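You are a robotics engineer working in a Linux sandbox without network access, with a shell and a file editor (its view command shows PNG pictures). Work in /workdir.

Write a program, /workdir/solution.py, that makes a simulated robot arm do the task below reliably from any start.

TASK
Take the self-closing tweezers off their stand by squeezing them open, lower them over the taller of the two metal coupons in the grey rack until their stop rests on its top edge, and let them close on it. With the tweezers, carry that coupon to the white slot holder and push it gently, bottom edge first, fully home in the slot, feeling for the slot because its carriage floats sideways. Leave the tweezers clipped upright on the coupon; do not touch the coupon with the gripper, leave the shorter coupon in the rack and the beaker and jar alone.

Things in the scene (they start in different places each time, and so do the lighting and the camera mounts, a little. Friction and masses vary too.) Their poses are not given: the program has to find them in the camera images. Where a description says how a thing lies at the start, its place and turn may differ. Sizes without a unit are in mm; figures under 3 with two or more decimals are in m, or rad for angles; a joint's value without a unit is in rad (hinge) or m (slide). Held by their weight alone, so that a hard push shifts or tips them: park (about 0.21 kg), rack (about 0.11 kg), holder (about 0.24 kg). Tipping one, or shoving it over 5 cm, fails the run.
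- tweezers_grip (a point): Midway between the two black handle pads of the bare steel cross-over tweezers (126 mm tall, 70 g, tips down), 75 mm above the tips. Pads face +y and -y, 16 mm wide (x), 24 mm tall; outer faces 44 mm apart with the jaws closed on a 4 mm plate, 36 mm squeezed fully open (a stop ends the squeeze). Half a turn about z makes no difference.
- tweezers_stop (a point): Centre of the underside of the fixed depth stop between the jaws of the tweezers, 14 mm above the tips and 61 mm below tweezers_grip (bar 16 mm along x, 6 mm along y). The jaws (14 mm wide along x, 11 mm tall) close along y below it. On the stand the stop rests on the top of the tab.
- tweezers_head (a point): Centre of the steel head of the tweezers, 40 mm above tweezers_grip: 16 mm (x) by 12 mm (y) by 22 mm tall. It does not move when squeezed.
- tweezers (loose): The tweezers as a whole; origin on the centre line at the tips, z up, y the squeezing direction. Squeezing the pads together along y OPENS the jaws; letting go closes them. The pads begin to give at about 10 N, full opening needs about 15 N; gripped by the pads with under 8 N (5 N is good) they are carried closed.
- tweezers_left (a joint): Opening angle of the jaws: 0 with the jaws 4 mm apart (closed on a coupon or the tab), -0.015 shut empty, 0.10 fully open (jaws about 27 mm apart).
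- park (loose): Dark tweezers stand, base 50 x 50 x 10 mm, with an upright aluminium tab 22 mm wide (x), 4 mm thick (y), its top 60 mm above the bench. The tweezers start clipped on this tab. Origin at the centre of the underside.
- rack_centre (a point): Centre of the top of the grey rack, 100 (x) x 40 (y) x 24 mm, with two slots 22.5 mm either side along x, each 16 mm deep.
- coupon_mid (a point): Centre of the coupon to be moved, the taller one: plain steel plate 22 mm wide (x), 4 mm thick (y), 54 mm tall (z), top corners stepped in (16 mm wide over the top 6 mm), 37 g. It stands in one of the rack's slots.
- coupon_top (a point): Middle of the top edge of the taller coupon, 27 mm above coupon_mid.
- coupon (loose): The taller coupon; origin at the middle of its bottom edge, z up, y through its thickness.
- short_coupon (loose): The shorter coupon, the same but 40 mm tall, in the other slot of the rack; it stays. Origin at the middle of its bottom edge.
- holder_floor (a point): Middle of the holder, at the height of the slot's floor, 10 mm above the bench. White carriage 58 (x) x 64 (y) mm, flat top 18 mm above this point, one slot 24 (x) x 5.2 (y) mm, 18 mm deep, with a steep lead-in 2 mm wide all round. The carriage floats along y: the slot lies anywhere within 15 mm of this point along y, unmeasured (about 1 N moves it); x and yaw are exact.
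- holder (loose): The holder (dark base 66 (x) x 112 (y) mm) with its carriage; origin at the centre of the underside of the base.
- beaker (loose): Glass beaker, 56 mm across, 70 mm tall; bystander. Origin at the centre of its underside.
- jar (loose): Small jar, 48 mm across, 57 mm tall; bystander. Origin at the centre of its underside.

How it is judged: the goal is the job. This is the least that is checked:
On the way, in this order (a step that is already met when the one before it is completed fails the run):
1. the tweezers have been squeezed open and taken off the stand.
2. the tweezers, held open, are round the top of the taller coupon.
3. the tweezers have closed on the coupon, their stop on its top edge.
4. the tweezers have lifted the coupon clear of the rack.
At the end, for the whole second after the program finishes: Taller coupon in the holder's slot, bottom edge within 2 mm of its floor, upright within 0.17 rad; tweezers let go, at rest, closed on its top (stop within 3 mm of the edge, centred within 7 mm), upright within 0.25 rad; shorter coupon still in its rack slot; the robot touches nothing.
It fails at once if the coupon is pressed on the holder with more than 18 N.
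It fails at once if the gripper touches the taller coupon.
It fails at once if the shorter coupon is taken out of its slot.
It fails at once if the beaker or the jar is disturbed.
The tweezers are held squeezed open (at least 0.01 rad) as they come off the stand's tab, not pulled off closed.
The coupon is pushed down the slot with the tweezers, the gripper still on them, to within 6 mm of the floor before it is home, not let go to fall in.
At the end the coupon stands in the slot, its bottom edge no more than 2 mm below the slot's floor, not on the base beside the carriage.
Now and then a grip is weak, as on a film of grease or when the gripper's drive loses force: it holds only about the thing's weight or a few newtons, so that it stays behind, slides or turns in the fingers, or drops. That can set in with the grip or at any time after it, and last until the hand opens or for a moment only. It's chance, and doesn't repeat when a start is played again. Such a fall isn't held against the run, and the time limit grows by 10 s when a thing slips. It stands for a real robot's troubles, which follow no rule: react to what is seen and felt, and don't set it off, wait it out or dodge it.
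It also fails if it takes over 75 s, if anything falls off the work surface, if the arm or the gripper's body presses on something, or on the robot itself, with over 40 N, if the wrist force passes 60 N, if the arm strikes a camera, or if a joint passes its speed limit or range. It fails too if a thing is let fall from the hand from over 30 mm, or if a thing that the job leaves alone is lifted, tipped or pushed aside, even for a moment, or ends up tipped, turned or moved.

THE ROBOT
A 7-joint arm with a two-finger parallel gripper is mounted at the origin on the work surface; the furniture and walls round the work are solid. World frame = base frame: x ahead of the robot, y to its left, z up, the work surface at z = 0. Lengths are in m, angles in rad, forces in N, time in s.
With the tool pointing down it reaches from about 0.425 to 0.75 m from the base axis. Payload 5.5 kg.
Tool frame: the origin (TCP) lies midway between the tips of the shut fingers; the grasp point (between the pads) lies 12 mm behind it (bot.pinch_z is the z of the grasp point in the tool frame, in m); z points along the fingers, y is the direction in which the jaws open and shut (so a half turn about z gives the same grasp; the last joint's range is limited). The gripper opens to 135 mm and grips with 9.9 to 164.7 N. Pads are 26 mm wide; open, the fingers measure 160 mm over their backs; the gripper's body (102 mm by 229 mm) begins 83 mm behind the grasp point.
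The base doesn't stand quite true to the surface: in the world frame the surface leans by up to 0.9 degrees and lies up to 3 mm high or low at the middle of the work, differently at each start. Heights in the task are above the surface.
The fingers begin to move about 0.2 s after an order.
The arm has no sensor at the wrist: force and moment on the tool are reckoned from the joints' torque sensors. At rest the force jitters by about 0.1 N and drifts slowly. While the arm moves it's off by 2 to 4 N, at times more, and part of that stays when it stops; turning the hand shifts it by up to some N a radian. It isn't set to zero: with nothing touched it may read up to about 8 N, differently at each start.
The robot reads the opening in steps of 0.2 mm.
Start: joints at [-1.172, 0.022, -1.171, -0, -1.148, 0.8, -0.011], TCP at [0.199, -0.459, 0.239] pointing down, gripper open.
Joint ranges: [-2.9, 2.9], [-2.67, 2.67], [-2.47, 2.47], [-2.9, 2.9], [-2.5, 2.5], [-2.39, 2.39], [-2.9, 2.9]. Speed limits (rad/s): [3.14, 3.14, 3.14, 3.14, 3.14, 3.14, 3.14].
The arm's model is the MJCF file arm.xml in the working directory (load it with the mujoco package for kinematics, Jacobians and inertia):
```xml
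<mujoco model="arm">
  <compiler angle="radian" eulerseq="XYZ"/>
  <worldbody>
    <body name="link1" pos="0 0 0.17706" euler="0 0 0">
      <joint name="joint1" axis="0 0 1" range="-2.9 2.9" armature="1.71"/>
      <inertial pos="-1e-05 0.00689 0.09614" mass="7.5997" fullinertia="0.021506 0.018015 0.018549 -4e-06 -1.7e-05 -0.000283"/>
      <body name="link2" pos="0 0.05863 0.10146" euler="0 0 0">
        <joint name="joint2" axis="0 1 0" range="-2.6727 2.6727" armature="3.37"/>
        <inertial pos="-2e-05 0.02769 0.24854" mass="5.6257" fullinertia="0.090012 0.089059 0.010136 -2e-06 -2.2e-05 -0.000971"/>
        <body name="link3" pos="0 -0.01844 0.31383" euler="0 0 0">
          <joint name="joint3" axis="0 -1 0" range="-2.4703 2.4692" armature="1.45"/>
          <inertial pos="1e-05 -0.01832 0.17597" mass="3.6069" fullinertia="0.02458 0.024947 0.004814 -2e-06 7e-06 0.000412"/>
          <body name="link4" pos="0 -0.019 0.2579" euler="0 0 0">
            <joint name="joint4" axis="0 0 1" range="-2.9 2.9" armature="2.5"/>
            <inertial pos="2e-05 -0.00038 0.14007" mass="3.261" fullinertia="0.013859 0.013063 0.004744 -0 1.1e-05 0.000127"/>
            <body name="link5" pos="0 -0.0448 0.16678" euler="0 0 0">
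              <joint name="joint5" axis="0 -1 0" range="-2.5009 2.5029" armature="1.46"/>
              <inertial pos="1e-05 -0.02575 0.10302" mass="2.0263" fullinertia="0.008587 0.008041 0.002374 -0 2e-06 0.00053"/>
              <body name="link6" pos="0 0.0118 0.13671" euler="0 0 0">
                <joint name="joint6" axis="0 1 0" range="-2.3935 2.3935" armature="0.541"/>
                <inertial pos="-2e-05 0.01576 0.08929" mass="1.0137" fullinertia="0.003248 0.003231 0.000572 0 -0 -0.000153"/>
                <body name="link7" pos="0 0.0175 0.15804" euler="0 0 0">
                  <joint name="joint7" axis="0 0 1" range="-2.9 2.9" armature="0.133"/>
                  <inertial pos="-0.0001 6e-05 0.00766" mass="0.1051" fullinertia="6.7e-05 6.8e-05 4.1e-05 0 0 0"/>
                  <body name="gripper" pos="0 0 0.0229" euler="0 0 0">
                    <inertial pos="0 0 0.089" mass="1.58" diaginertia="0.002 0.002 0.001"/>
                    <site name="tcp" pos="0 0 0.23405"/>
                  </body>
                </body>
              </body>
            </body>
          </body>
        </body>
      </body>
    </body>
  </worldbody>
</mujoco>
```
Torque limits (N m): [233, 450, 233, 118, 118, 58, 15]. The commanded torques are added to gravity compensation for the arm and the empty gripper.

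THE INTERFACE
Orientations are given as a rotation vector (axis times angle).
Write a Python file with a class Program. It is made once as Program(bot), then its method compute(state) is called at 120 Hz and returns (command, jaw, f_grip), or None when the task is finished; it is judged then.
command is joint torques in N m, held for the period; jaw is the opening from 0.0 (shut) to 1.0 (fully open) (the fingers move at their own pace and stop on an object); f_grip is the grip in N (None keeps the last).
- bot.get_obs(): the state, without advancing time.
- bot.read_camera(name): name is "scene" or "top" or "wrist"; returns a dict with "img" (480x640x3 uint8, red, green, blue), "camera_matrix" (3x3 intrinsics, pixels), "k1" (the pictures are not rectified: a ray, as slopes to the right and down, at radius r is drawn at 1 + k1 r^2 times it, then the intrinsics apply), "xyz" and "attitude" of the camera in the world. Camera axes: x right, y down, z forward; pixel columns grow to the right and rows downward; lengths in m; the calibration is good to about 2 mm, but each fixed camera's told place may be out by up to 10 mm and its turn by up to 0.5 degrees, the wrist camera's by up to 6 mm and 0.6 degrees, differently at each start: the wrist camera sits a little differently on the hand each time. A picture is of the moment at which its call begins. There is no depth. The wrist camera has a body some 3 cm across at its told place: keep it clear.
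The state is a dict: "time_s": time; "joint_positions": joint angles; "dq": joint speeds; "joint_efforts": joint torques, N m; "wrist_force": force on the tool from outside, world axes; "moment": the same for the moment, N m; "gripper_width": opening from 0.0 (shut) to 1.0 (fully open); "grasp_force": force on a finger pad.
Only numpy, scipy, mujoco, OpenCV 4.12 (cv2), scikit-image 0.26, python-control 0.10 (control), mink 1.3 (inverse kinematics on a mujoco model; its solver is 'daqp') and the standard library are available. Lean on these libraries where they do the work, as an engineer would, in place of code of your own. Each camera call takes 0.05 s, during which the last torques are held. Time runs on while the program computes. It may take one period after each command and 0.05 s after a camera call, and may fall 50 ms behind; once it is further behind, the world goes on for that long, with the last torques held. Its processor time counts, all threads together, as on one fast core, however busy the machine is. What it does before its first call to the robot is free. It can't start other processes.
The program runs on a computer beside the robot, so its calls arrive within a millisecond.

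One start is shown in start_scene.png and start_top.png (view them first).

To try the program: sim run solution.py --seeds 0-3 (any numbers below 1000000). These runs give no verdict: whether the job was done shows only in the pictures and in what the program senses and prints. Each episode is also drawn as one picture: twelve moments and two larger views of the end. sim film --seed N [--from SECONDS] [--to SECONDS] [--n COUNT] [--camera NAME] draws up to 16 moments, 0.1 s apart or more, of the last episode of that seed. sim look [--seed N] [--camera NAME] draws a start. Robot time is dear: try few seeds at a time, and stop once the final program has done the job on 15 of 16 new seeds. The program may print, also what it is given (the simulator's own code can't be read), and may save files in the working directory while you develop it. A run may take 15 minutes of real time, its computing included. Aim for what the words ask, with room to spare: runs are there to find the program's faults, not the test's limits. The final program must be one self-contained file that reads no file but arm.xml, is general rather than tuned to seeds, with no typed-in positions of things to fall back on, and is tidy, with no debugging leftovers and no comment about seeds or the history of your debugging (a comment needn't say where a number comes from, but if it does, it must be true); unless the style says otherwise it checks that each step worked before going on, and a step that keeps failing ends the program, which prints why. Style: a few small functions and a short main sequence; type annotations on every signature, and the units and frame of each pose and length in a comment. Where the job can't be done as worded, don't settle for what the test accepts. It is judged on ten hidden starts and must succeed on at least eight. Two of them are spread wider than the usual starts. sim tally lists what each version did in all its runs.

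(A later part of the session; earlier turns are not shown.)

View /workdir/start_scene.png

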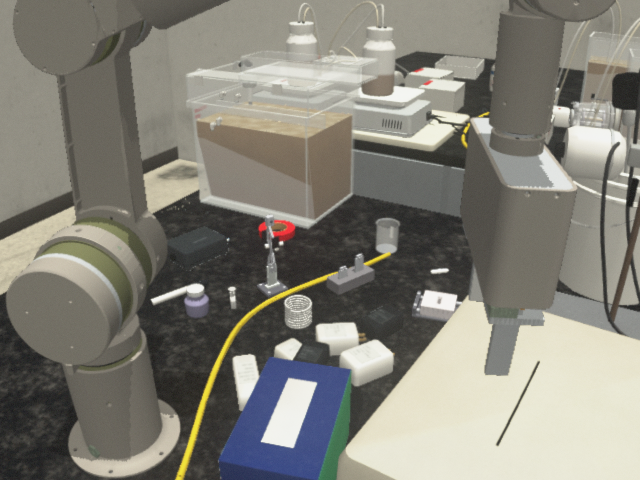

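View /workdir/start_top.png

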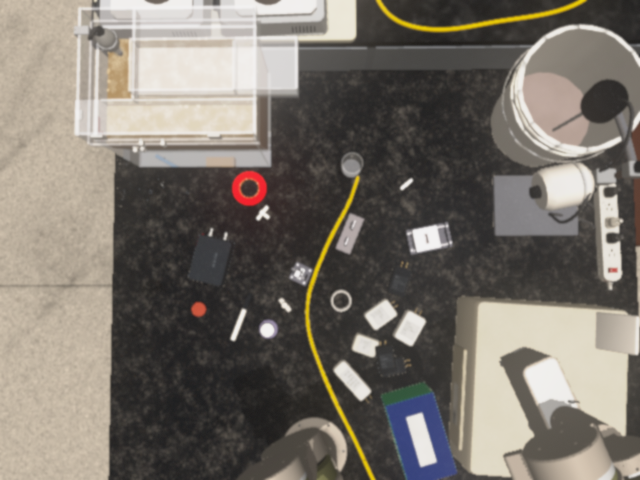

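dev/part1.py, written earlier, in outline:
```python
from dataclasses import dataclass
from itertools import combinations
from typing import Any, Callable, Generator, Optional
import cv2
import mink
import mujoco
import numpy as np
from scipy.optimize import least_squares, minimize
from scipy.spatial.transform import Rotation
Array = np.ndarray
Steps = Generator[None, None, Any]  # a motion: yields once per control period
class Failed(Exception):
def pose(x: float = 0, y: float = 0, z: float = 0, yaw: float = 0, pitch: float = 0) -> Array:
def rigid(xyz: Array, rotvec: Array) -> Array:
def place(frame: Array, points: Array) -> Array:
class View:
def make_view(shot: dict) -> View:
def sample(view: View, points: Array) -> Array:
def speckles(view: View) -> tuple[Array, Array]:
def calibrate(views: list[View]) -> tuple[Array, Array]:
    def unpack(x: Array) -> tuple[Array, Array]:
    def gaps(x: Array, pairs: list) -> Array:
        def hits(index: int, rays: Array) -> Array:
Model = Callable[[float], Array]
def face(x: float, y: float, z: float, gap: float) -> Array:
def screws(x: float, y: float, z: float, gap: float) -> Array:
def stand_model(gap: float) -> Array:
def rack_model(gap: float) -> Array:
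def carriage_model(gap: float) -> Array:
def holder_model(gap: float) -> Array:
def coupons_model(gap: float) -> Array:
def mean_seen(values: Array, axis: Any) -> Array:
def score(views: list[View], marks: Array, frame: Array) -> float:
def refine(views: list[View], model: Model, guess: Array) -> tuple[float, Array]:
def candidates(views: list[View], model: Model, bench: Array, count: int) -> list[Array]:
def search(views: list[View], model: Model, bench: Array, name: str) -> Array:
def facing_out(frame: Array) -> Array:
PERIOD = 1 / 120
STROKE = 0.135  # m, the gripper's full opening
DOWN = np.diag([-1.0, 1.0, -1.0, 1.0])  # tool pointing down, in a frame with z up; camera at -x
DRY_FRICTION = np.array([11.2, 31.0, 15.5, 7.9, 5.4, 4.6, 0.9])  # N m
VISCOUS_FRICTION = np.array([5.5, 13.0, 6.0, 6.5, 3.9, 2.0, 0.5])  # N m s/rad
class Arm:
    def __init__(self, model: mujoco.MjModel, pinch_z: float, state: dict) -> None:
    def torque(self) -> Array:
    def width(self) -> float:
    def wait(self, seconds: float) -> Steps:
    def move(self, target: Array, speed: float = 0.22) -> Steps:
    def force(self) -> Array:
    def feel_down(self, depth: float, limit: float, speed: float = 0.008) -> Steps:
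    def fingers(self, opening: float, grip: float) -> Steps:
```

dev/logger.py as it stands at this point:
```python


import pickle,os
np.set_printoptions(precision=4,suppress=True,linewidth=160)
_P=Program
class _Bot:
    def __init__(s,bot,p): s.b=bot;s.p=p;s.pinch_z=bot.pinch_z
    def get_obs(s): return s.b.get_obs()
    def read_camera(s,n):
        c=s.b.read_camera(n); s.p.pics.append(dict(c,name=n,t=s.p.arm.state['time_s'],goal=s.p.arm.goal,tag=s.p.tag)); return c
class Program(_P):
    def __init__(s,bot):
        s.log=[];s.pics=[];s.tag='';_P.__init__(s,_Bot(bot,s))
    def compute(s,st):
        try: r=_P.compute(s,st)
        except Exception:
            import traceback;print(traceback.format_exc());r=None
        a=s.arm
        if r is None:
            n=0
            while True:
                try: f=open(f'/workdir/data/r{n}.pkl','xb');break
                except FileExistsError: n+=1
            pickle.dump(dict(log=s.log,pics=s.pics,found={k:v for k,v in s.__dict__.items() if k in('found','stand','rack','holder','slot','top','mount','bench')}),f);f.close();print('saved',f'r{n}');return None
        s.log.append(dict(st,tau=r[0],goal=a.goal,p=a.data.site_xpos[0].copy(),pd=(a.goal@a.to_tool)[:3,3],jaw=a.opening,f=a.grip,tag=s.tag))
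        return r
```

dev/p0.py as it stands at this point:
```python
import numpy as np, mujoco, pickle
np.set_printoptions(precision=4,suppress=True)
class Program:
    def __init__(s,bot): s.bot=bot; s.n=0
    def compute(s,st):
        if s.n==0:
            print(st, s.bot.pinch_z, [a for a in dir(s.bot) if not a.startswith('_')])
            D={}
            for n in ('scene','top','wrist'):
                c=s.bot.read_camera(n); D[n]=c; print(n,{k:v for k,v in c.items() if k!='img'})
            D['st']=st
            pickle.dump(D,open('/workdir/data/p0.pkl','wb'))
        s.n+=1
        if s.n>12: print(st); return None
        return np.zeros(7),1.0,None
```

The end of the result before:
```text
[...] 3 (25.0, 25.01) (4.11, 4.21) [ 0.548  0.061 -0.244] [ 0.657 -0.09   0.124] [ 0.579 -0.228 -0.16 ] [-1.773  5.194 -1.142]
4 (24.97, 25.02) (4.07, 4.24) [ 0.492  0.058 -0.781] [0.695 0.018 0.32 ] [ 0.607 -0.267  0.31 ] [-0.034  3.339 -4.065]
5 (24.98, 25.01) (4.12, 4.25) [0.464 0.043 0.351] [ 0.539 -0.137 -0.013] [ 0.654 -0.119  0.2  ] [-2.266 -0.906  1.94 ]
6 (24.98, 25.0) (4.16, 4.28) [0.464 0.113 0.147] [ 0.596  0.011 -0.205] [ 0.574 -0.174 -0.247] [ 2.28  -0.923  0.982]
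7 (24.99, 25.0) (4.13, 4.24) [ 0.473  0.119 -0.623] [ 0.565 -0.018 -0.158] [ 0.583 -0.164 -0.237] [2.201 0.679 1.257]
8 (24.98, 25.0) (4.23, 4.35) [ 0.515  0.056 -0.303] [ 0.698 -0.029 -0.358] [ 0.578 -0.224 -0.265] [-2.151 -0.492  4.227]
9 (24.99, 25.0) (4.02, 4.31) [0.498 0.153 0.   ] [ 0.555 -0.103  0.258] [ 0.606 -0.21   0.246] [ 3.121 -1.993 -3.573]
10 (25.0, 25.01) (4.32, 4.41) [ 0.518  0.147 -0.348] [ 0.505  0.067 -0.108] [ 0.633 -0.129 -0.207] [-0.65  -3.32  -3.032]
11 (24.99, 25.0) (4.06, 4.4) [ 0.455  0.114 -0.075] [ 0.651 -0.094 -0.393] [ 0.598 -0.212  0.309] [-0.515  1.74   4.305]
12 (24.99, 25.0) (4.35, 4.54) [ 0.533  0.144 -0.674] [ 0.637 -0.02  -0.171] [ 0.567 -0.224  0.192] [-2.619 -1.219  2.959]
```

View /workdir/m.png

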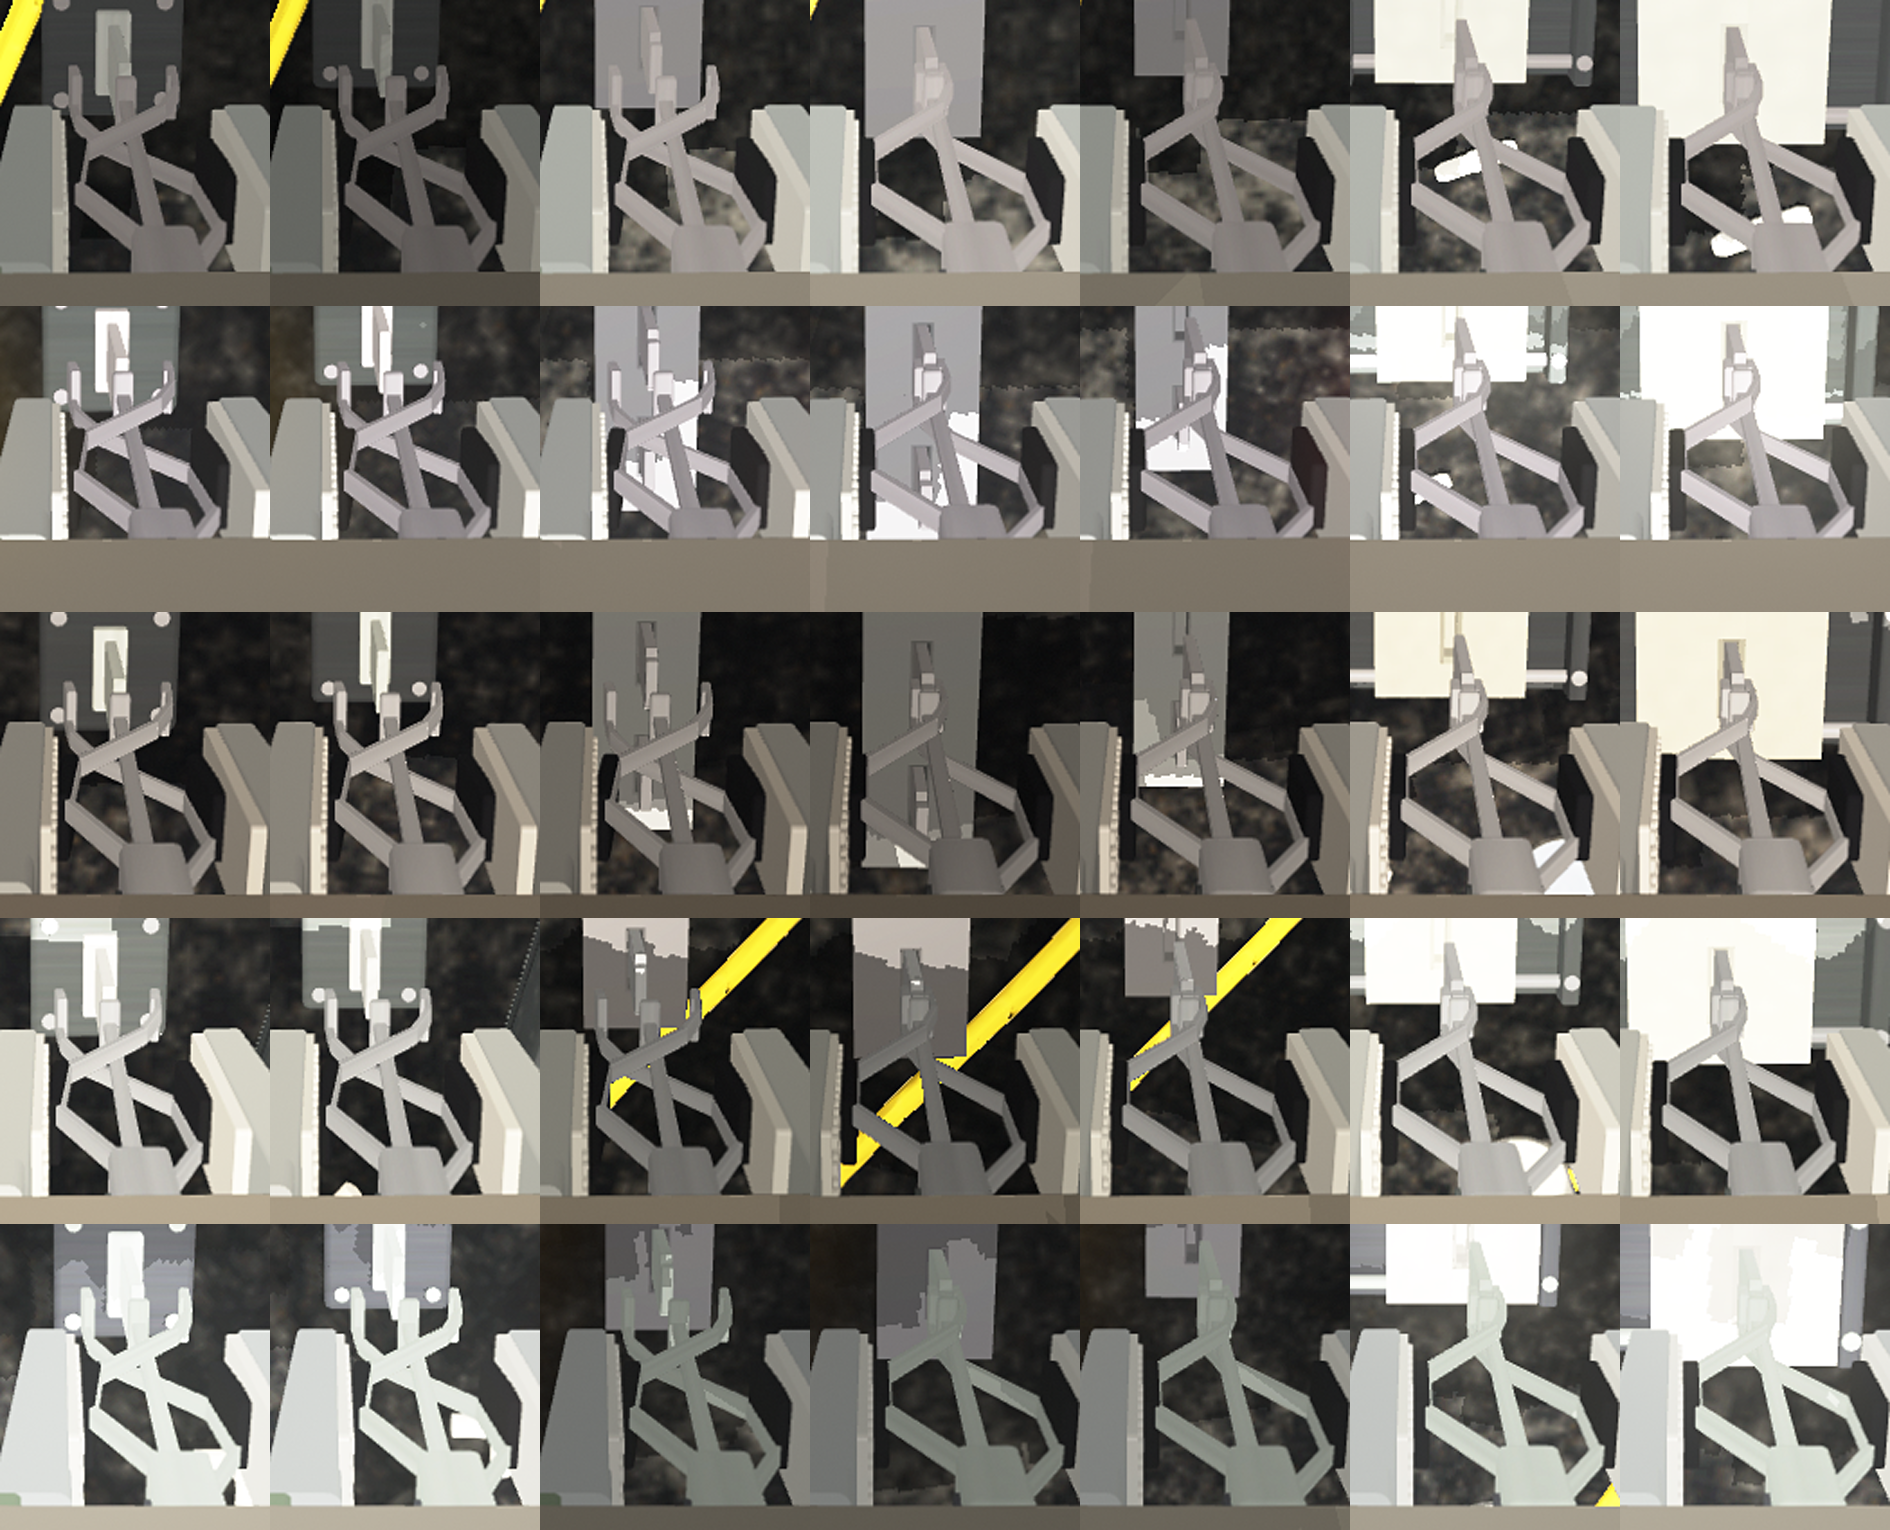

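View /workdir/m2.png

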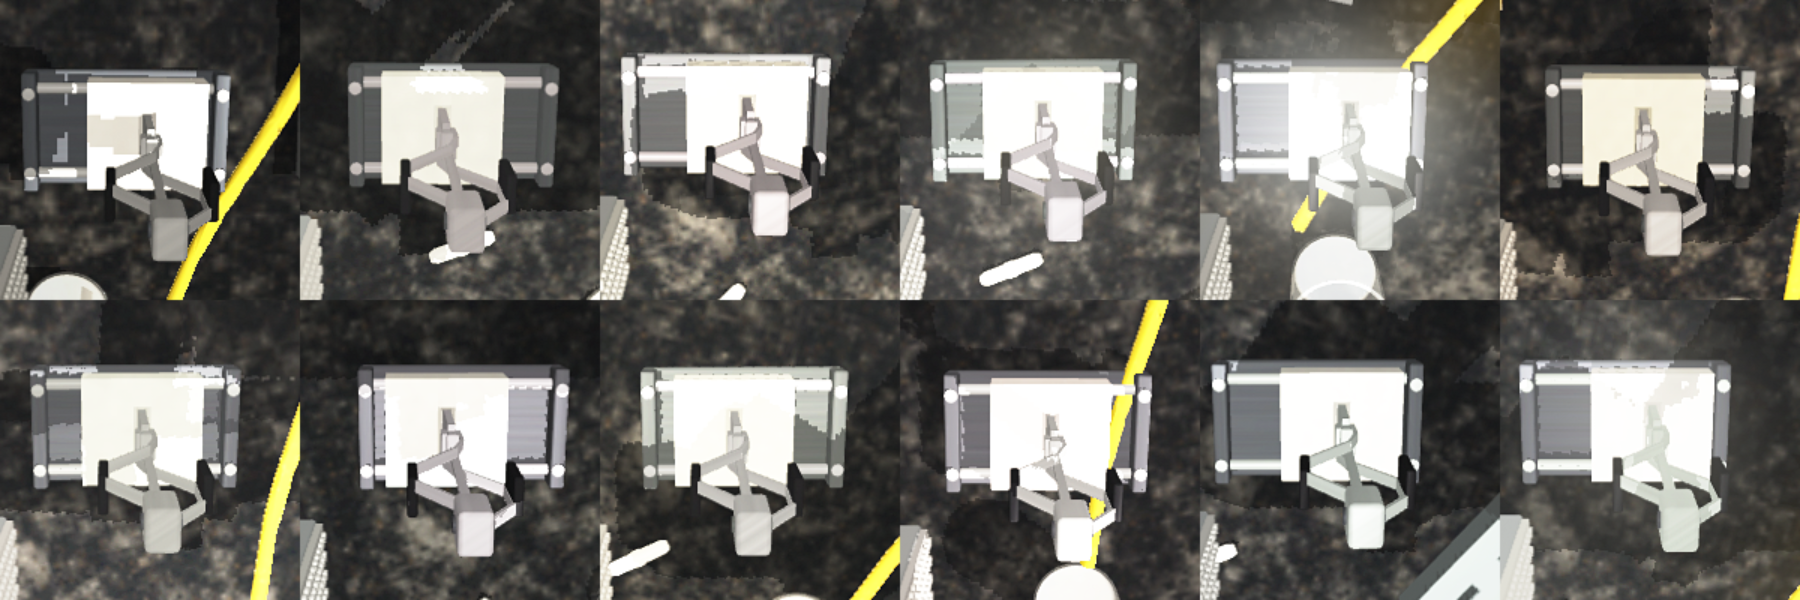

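```bash
cd /workdir; cat > dev/geo.py <<'E'
import sys,pickle;sys.path.insert(0,'dev')
from part1 import *
import matplotlib; matplotlib.use('Agg'); import matplotlib.pyplot as plt
def mv(p,F):
    v=make_view(p);v.shade=np.log(cv2.cvtColor(p["img"], cv2.COLOR_RGB2GRAY).astype(np.float32) + 10);v.camera=v.camera@F['mount'];return v
G={'hand':[],'end':[],'stand':[],'open':[]}
for n in range(1,13):
    D=pickle.load(open(f'data/r{n}.pkl','rb'));F=D['found']['found'];P=D['pics']
    for i in (11,12): G['hand'].append((mv(P[i],F),P[i]['goal']@pose(z=-.067)))
    G['open'].append((mv(P[8],F),P[8]['goal']@pose(z=-.065)))
    G['end'].append((mv(P[-1],F),F['slot']@pose(z=.05)))
    G['stand'].append((mv(P[5],F),F['stand']@pose(z=.046)))
    G['stand'].append((mv(P[6],F),F['stand']@pose(z=.046)))
if __name__=='__main__':
  fig,ax=plt.subplots(2,4,figsize=(20,16))
  Y,Z=np.meshgrid(np.linspace(-.03,.03,240),np.linspace(0,.13,520))
  for r,k in enumerate(('hand','open')):
    for c,x in enumerate((-.008,-.003,.003,.008)):
        im=np.mean([sample(v,place(T,np.dstack([Y*0+x,Y,Z]))) for v,T in G[k]],0)
        ax[r,c].imshow(im,extent=[-30,30,0,130],origin='lower',cmap='gray');ax[r,c].set_title(f'{k} x={x}');ax[r,c].set_yticks(range(0,131,10));ax[r,c].grid(alpha=.3,color='c')
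        if k=='hand':
            im=np.mean([sample(v,place(T,np.dstack([Y*0+x,Y,Z]))) for v,T in G['stand'][::2]],0);ax[r,c].contour(Y*1e3,Z*1e3,im,[4.5],colors='r',linewidths=.7)
  plt.tight_layout();plt.savefig('m.png',dpi=95)
E
python dev/geo.py
```

View /workdir/m.png

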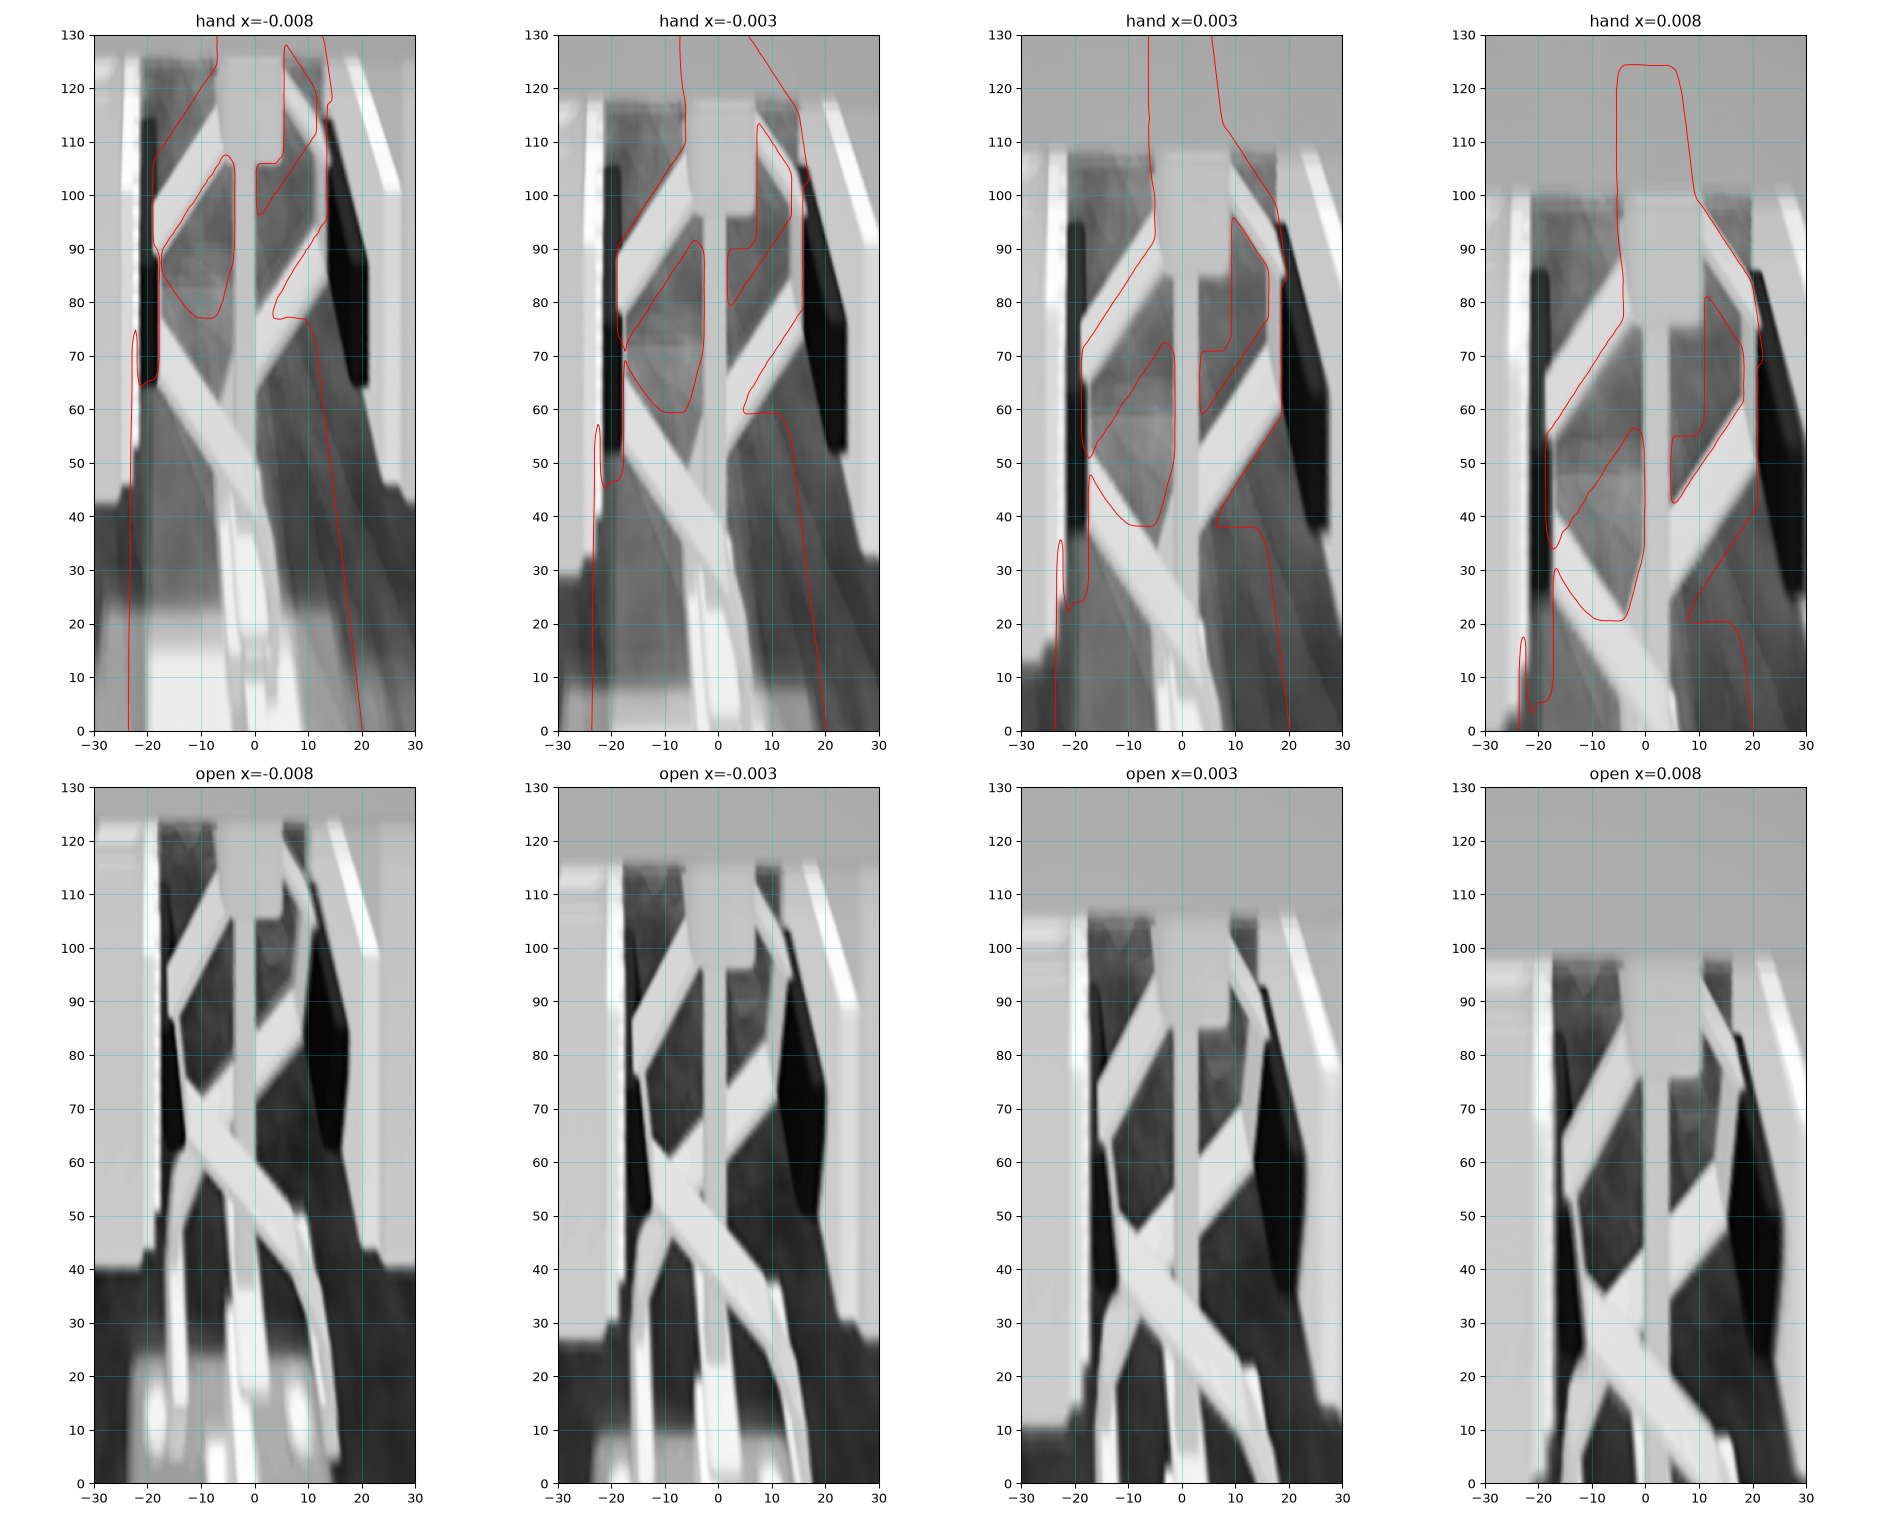

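```bash
cd /workdir; cat > dev/geo2.py <<'E'
import sys;sys.path.insert(0,'dev')
from geo import *
np.set_printoptions(precision=2,suppress=True,linewidth=160)
def arms(gap,ang,p):
    xa,xb,xc,xd,y0,z0,y1,z1,y2,z2,y3,z3,zp=p/1e3
    u=np.linspace(.1,.9,8)[:,None];out=[]
    for s,xs in ((-1,(xa,xb)),(1,(xc,xd))):
        for a,b in (((y0,z0),(y1,z1)),((y2,z2),(y3,z3))):
            l=np.array(a)*(1-u)+np.array(b)*u-[0,zp]
            y=l[:,0]*np.cos(ang)+l[:,1]*np.sin(ang);z=-l[:,0]*np.sin(ang)+l[:,1]*np.cos(ang)+zp
            for x,d in zip(xs,(1,-1)):
                out.append([np.c_[np.full(8,x+d*g),s*y,z] for g in (gap,-gap)])
    return np.array(out)
def sc(v,M,T):
    s=sample(v,place(T,M).reshape(-1,8,3)).reshape(-1,2,8);return np.nanmean(np.tanh((s[:,0]-s[:,1])/.8),1)
p=np.array([-8,-3,2,7.5,7,105,18,88.5,18,63,6,45,115.])
items=[(v,T,0) for k in('hand','end','stand') for v,T in G[k]]+[(v,T,.1) for v,T in G['open']]*2
free=[0,1,2,3,5,7,9,11,12]
def f(x,gap):
    q=p.copy();q[free]=x;M={a:arms(gap,a,q) for a in(0,.1)};return -np.mean([sc(v,M[a],T).mean() for v,T,a in items])
for gap in(.001,.0005,.0005):
    r=minimize(f,p[free],args=(gap,),method='Nelder-Mead',options=dict(initial_simplex=p[free]+np.eye(10,9,-1)*1,xatol=.03,fatol=1));p[free]=r.x;print(p,r.fun)
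for k,a in(('hand',0),('end',0),('stand',0),('open',.1)):print(k,np.mean([sc(v,arms(.0005,a,p),T) for v,T in G[k]],0))
E
python dev/geo2.py
```

```text
[ -7.73  -1.87   0.5    7.06   7.   103.87  18.    88.33  18.    64.57   6.    47.45 116.25] -0.5799555778503418
[ -8.32  -2.     0.9    6.98   7.   104.79  18.    88.47  18.    64.75   6.    46.72 116.19] -0.4968492090702057
[ -8.39  -2.08   0.84   6.9    7.   105.09  18.    88.54  18.    64.89   6.    46.98 116.27] -0.49714556336402893
hand [0.57 0.66 0.41 0.52 0.06 0.33 0.67 0.75]
end [-0.08  0.77 -0.1  -0.18  0.48  0.57 -0.16  0.68]
stand [0.77 0.89 0.36 0.75 0.33 0.56 0.79 0.87]
open [0.69 0.82 0.26 0.35 0.04 0.33 0.64 0.51]
```

```bash
cd /workdir; cat > dev/inhand.py <<'E'
import sys,time;sys.path.insert(0,'dev')
from geo import *
np.set_printoptions(precision=3,suppress=True,linewidth=160)
def arms_model(gap, opening):
    along=np.linspace(.1,.9,8)[:,None];marks=[]
    for side,xs in ((-1,(-.0083,-.0021)),(1,(.0009,.0069))):
        for a,b in (((.007,.105),(.018,.0885)),((.018,.065),(.006,.047))):
            y,z=((1-along)*a+along*b-[0,.116]).T
            y,z=y*np.cos(opening)+z*np.sin(opening),z*np.cos(opening)-y*np.sin(opening)+.116
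            marks+=[[np.c_[np.full(8,x+g*d),side*y,z] for g in (gap,-gap)] for x,d in zip(xs,(1,-1))]
    return np.array(marks)
def est(v,T,op):
    best=np.zeros(2)
    for gap,ds,dp in ((.0008,np.arange(-.012,.034,.0008),np.arange(-.35,.351,.014)),(.0005,np.linspace(-.0012,.0012,13),np.linspace(-.024,.024,17))):
        M=arms_model(gap,op).reshape(-1,3)
        S,Pp=best[0]+ds,best[1]+dp
        turned=np.array([place(pose(z=.075,pitch=p)@pose(z=-.075),M) for p in Pp])
        pts=turned[None]-S[:,None,None,None]*[0,0,1]
        s=sample(v,place(T,pts).reshape(-1,len(M),3)).reshape(len(S),len(Pp),-1,2,8)
        c=np.nan_to_num(np.tanh((s[...,0,:]-s[...,1,:])/.4));fit=np.where(c>0,c,-.6*c).mean((2,3))
        i,j=np.unravel_index(fit.argmax(),fit.shape);best=np.array([S[i],Pp[j]])
        if gap>.0006:
            g=fit.copy();g[abs(S-best[0])<.003,:]*=(abs(Pp-best[1])>.06);sec=g.max()/fit.max()
    return best[0]*1e3,best[1],fit.max(),sec
R={}
for n in range(1,13):
    D=pickle.load(open(f'data/r{n}.pkl','rb'));F=D['found']['found'];P=D['pics']
    for i in range(6,15):
        v=mv(P[i],F);v.shade[375:]=np.nan;t=time.time()
        R.setdefault(i,[]).append(est(v,P[i]['goal']@pose(z=-.067),.1 if i in(7,8,9) else 0))
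print(time.time()-t)
for i in R:
    r=np.array(R[i]);print(i,r.min(0),np.median(r,0),r.max(0))
E
python dev/inhand.py
```

```text
0.10645270347595215
6 [-0.2   -0.016  0.737  0.607] [ 0.2   -0.01   0.798  0.681] [0.8   0.001 0.863 0.759]
7 [-2.6   -0.011  0.554  0.729] [-2.2    0.002  0.584  0.762] [-1.6    0.007  0.634  0.862]
8 [-2.4   -0.01   0.527  0.729] [-1.8    0.001  0.578  0.76 ] [-1.     0.01   0.669  0.868]
9 [-2.4   -0.16   0.259  0.719] [-1.8   -0.001  0.491  0.784] [3.4   0.003 0.615 0.974]
10 [-0.4   -0.035  0.404  0.668] [ 0.6   -0.002  0.58   0.771] [1.6   0.007 0.724 0.966]
11 [-0.8   -0.002  0.334  0.667] [-0.1    0.001  0.66   0.734] [0.8   0.006 0.801 0.911]
12 [-0.4   -0.011  0.549  0.677] [0.1   0.    0.726 0.77 ] [0.8   0.007 0.784 0.877]
13 [-0.6   -0.013  0.511  0.647] [ 0.3   -0.003  0.727  0.716] [1.    0.003 0.795 0.793]
14 [-1.    -0.008  0.532  0.642] [-0.4   -0.     0.656  0.693] [0.2   0.004 0.736 0.777]
```

```bash
cd /workdir; cat > dev/chk.py <<'E'
import sys,pickle;sys.path.insert(0,'dev')
from part1 import *
import matplotlib; matplotlib.use('Agg'); import matplotlib.pyplot as plt
np.set_printoptions(precision=3,suppress=True,linewidth=160)
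def load(n):
    D=pickle.load(open(f'data/r{n}.pkl','rb'));F=D['found']['found'];V=[make_view(p) for p in D['pics'][:6]]
    for v in V:v.camera=v.camera@F['mount']
    return V,F
def con(V,M,T):
    s=np.array([sample(v,place(T,M).reshape(-1,8,3)) for v in V]).reshape(len(V),-1,2,8);return s[:,:,0]-s[:,:,1]
def sides(g,x,z0,z1):
    z=np.linspace(z0,z1,8);return np.array([[np.c_[np.full(8,x+s*(.011+k)),np.zeros(8),z] for k in(-g,g)] for s in(-1,1)])
fig,ax=plt.subplots(2,3,figsize=(20,12));ax=ax.ravel()
for n in range(1,13):
    V,F=load(n);R=F['rack']
    if (np.linalg.inv(R)@F['top'])[0,3]<0:R=R@pose(yaw=np.pi)
    o=[]
    for M,f in ((coupons_model(.001),lambda c:np.tanh(c/.6)),(coupons_model(.001),lambda c:np.tanh(c/.15)),(coupons_model(.0012),lambda c:np.tanh(c/.15)),(sides(.0012,.0225,.046,.055),lambda c:abs(np.tanh(c/.2)))):
        o.append(np.array([np.nanmean(f(con(V,M,T))) for T in(R,R@pose(yaw=np.pi))]))
    print(n,*o)
X,Y=np.meshgrid(np.arange(.3,.95,.002),np.arange(-.5,.45,.002),indexing='ij')
for a,z in zip(ax[:2],(.02,.172)):
    plt.colorbar(a.imshow(sum(np.isfinite(sample(v,np.dstack([X,Y,X*0+z]))) for v in V[:5]),extent=[-.5,.45,.3,.95],origin='lower'));a.grid()
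S=[pickle.load(open(f'data/r{n}.pkl','rb')) for n in (1,2,3)]
for a,z in zip(ax[2:],(0,.1,.2,.25)):
    a.imshow(np.nanmean([sample(v,np.dstack([X,Y,X*0+z])) for v in V],0),extent=[-.5,.45,.3,.95],origin='lower',cmap='gray');a.grid(alpha=.3);a.set_title(z)
plt.tight_layout();plt.savefig('m.png',dpi=90)
# tank corner from the two fixed cameras
D=pickle.load(open('data/p0.pkl','rb'));cv2.imwrite('m2.png',np.hstack([cv2.resize(D['top']['img'][0:240,60:380,::-1],None,fx=3,fy=3),cv2.resize(D['scene']['img'][20:260,160:480,::-1],None,fx=3,fy=3)]))
E
python dev/chk.py 2>/dev/null
```

View /workdir/m.png

View /workdir/m2.png

```text
1 [ 0.321 -0.012] [ 0.524 -0.019] [ 0.519 -0.004] [0.489 0.248]
2 [ 0.3   -0.014] [ 0.581 -0.026] [ 0.581 -0.021] [0.553 0.315]
3 [0.405 0.168] [0.622 0.295] [0.615 0.346] [0.413 0.501]
4 [0.417 0.119] [0.696 0.178] [0.695 0.184] [0.381 0.599]
5 [0.271 0.058] [0.464 0.106] [0.444 0.104] [0.484 0.392]
6 [ 0.277 -0.071] [ 0.467 -0.122] [ 0.461 -0.133] [0.524 0.274]
7 [ 0.329 -0.039] [ 0.553 -0.1  ] [ 0.552 -0.096] [0.708 0.432]
8 [ 0.383 -0.024] [ 0.654 -0.051] [ 0.651 -0.061] [0.593 0.362]
9 [0.304 0.165] [0.543 0.299] [0.536 0.3  ] [0.53 0.37]
10 [ 0.272 -0.02 ] [ 0.519 -0.026] [ 0.523 -0.016] [0.609 0.291]
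11 [ 0.384 -0.013] [ 0.642 -0.012] [0.634 0.009] [0.535 0.417]
12 [ 0.338 -0.009] [ 0.689 -0.04 ] [ 0.695 -0.044] [0.413 0.292]
```

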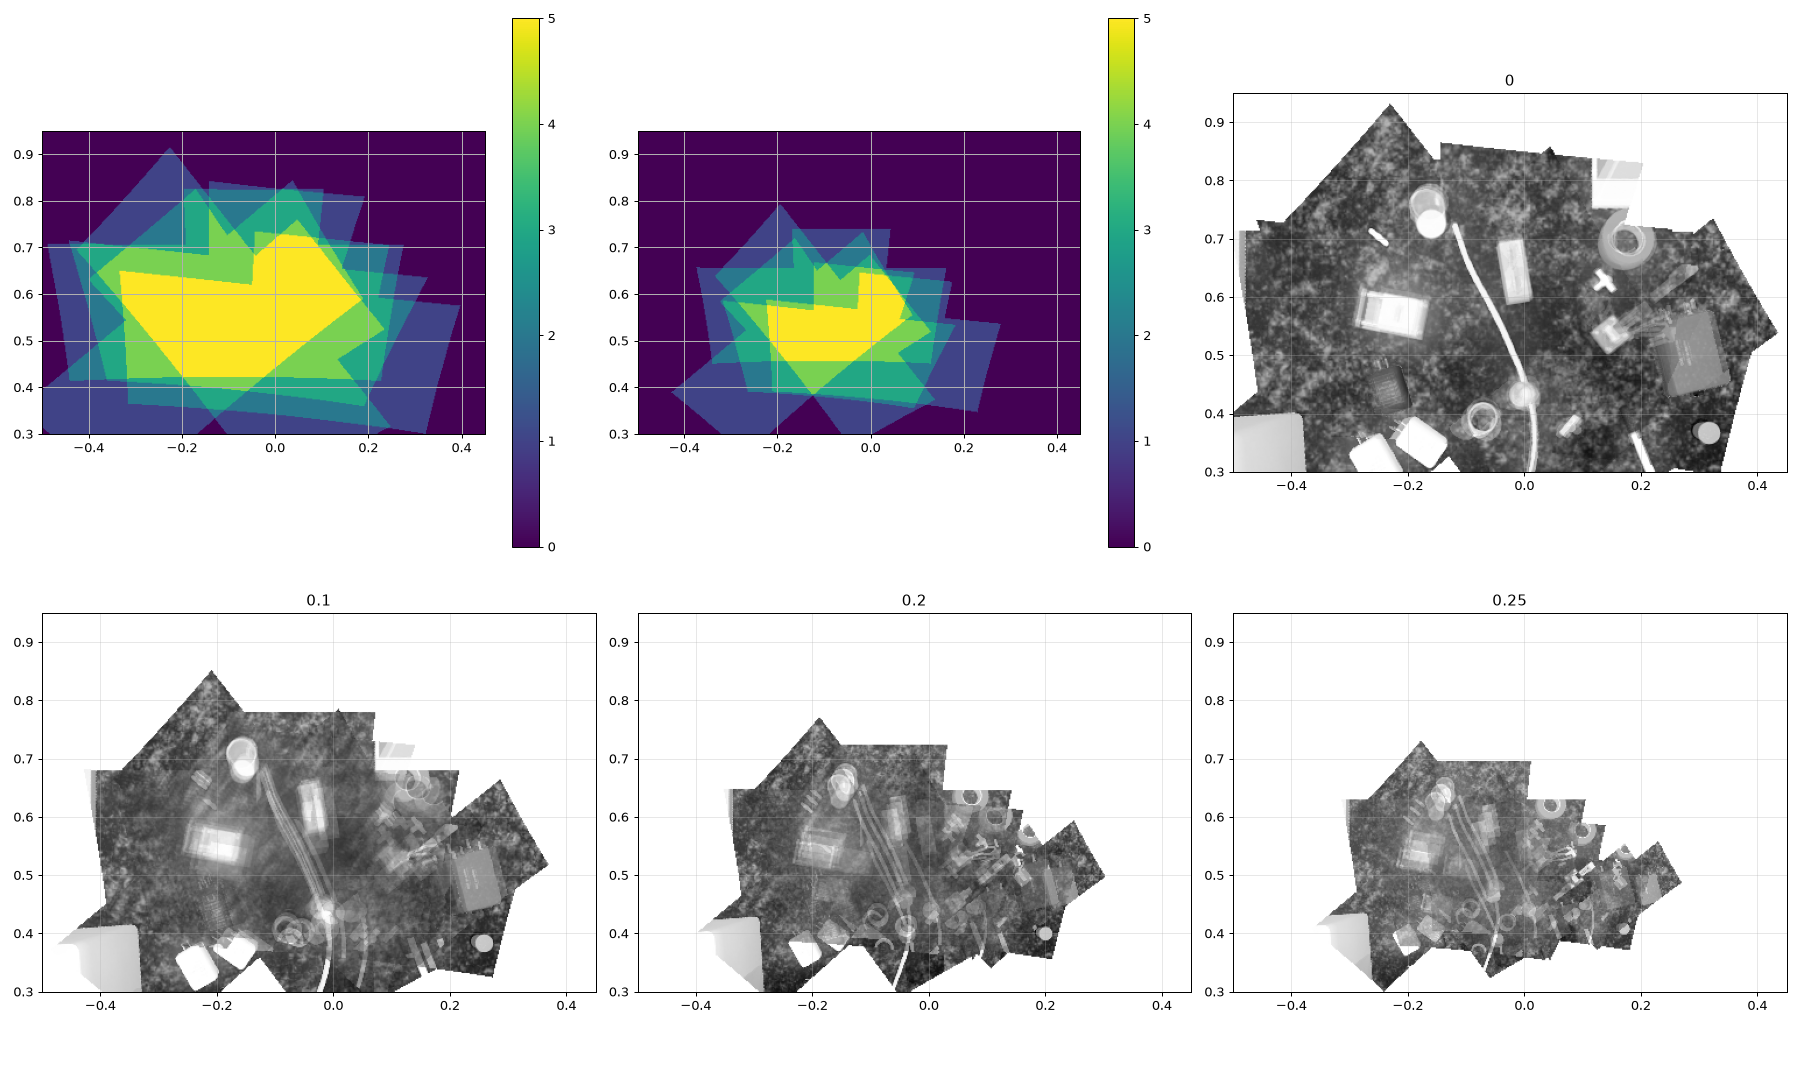

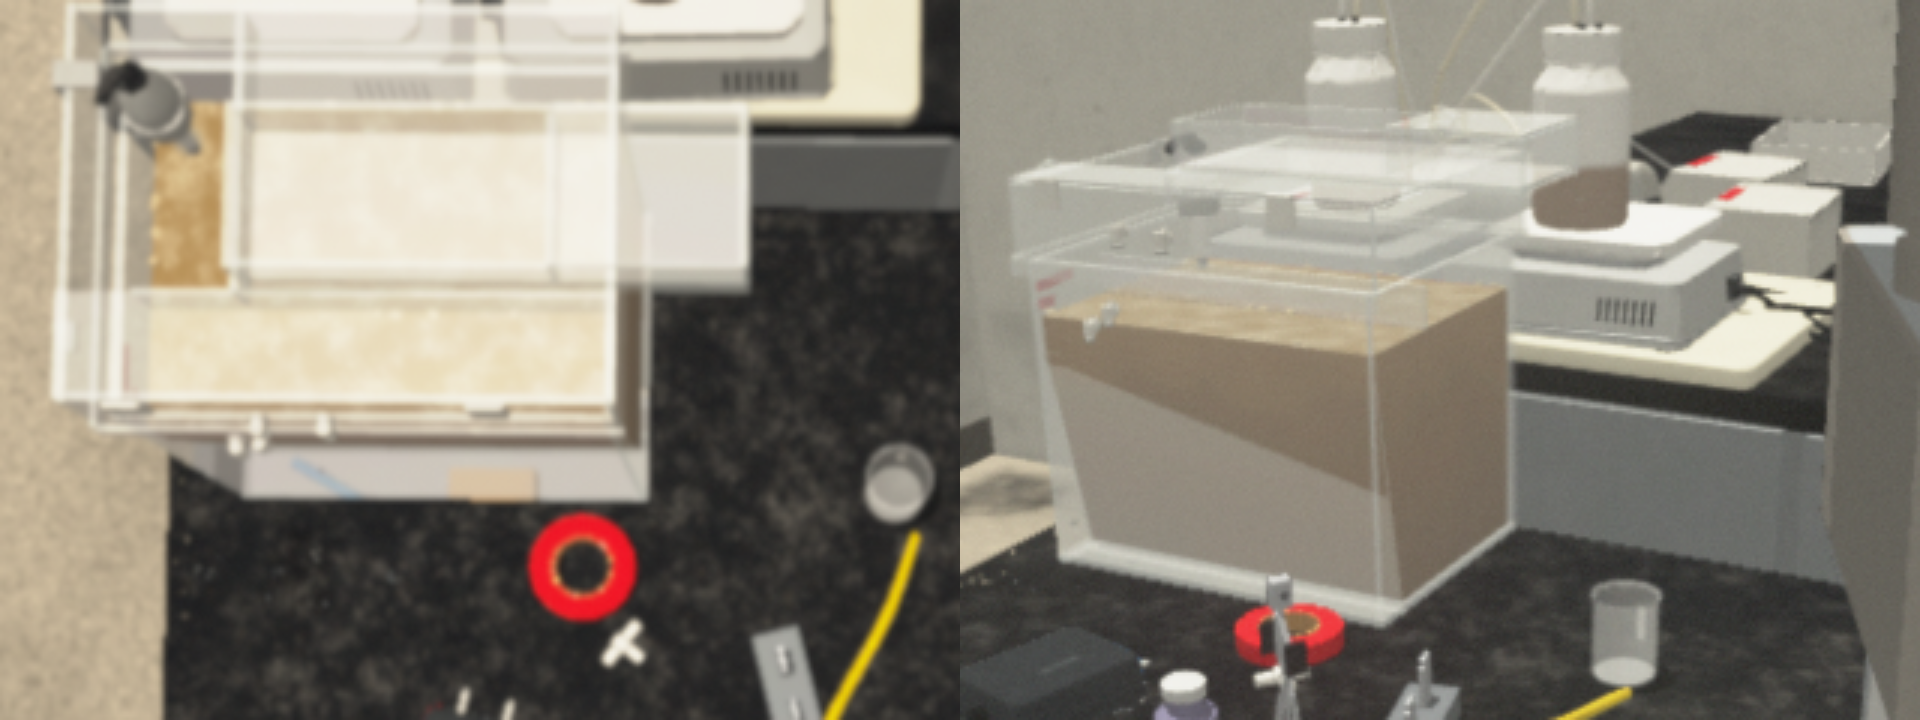

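```bash
cd /workdir; for s in $(seq 100 147); do sim look --seed $s --camera top; done > looks.txt; python - <<'E'
import cv2,numpy as np
fs=[l.split()[-1] for l in open('looks.txt')]
I=[cv2.imread(f)[125:325,230:470] for f in fs]
cv2.imwrite('m.png',np.vstack([np.hstack(I[i:i+8]) for i in range(0,48,8)]))
E
```

View /workdir/m.png

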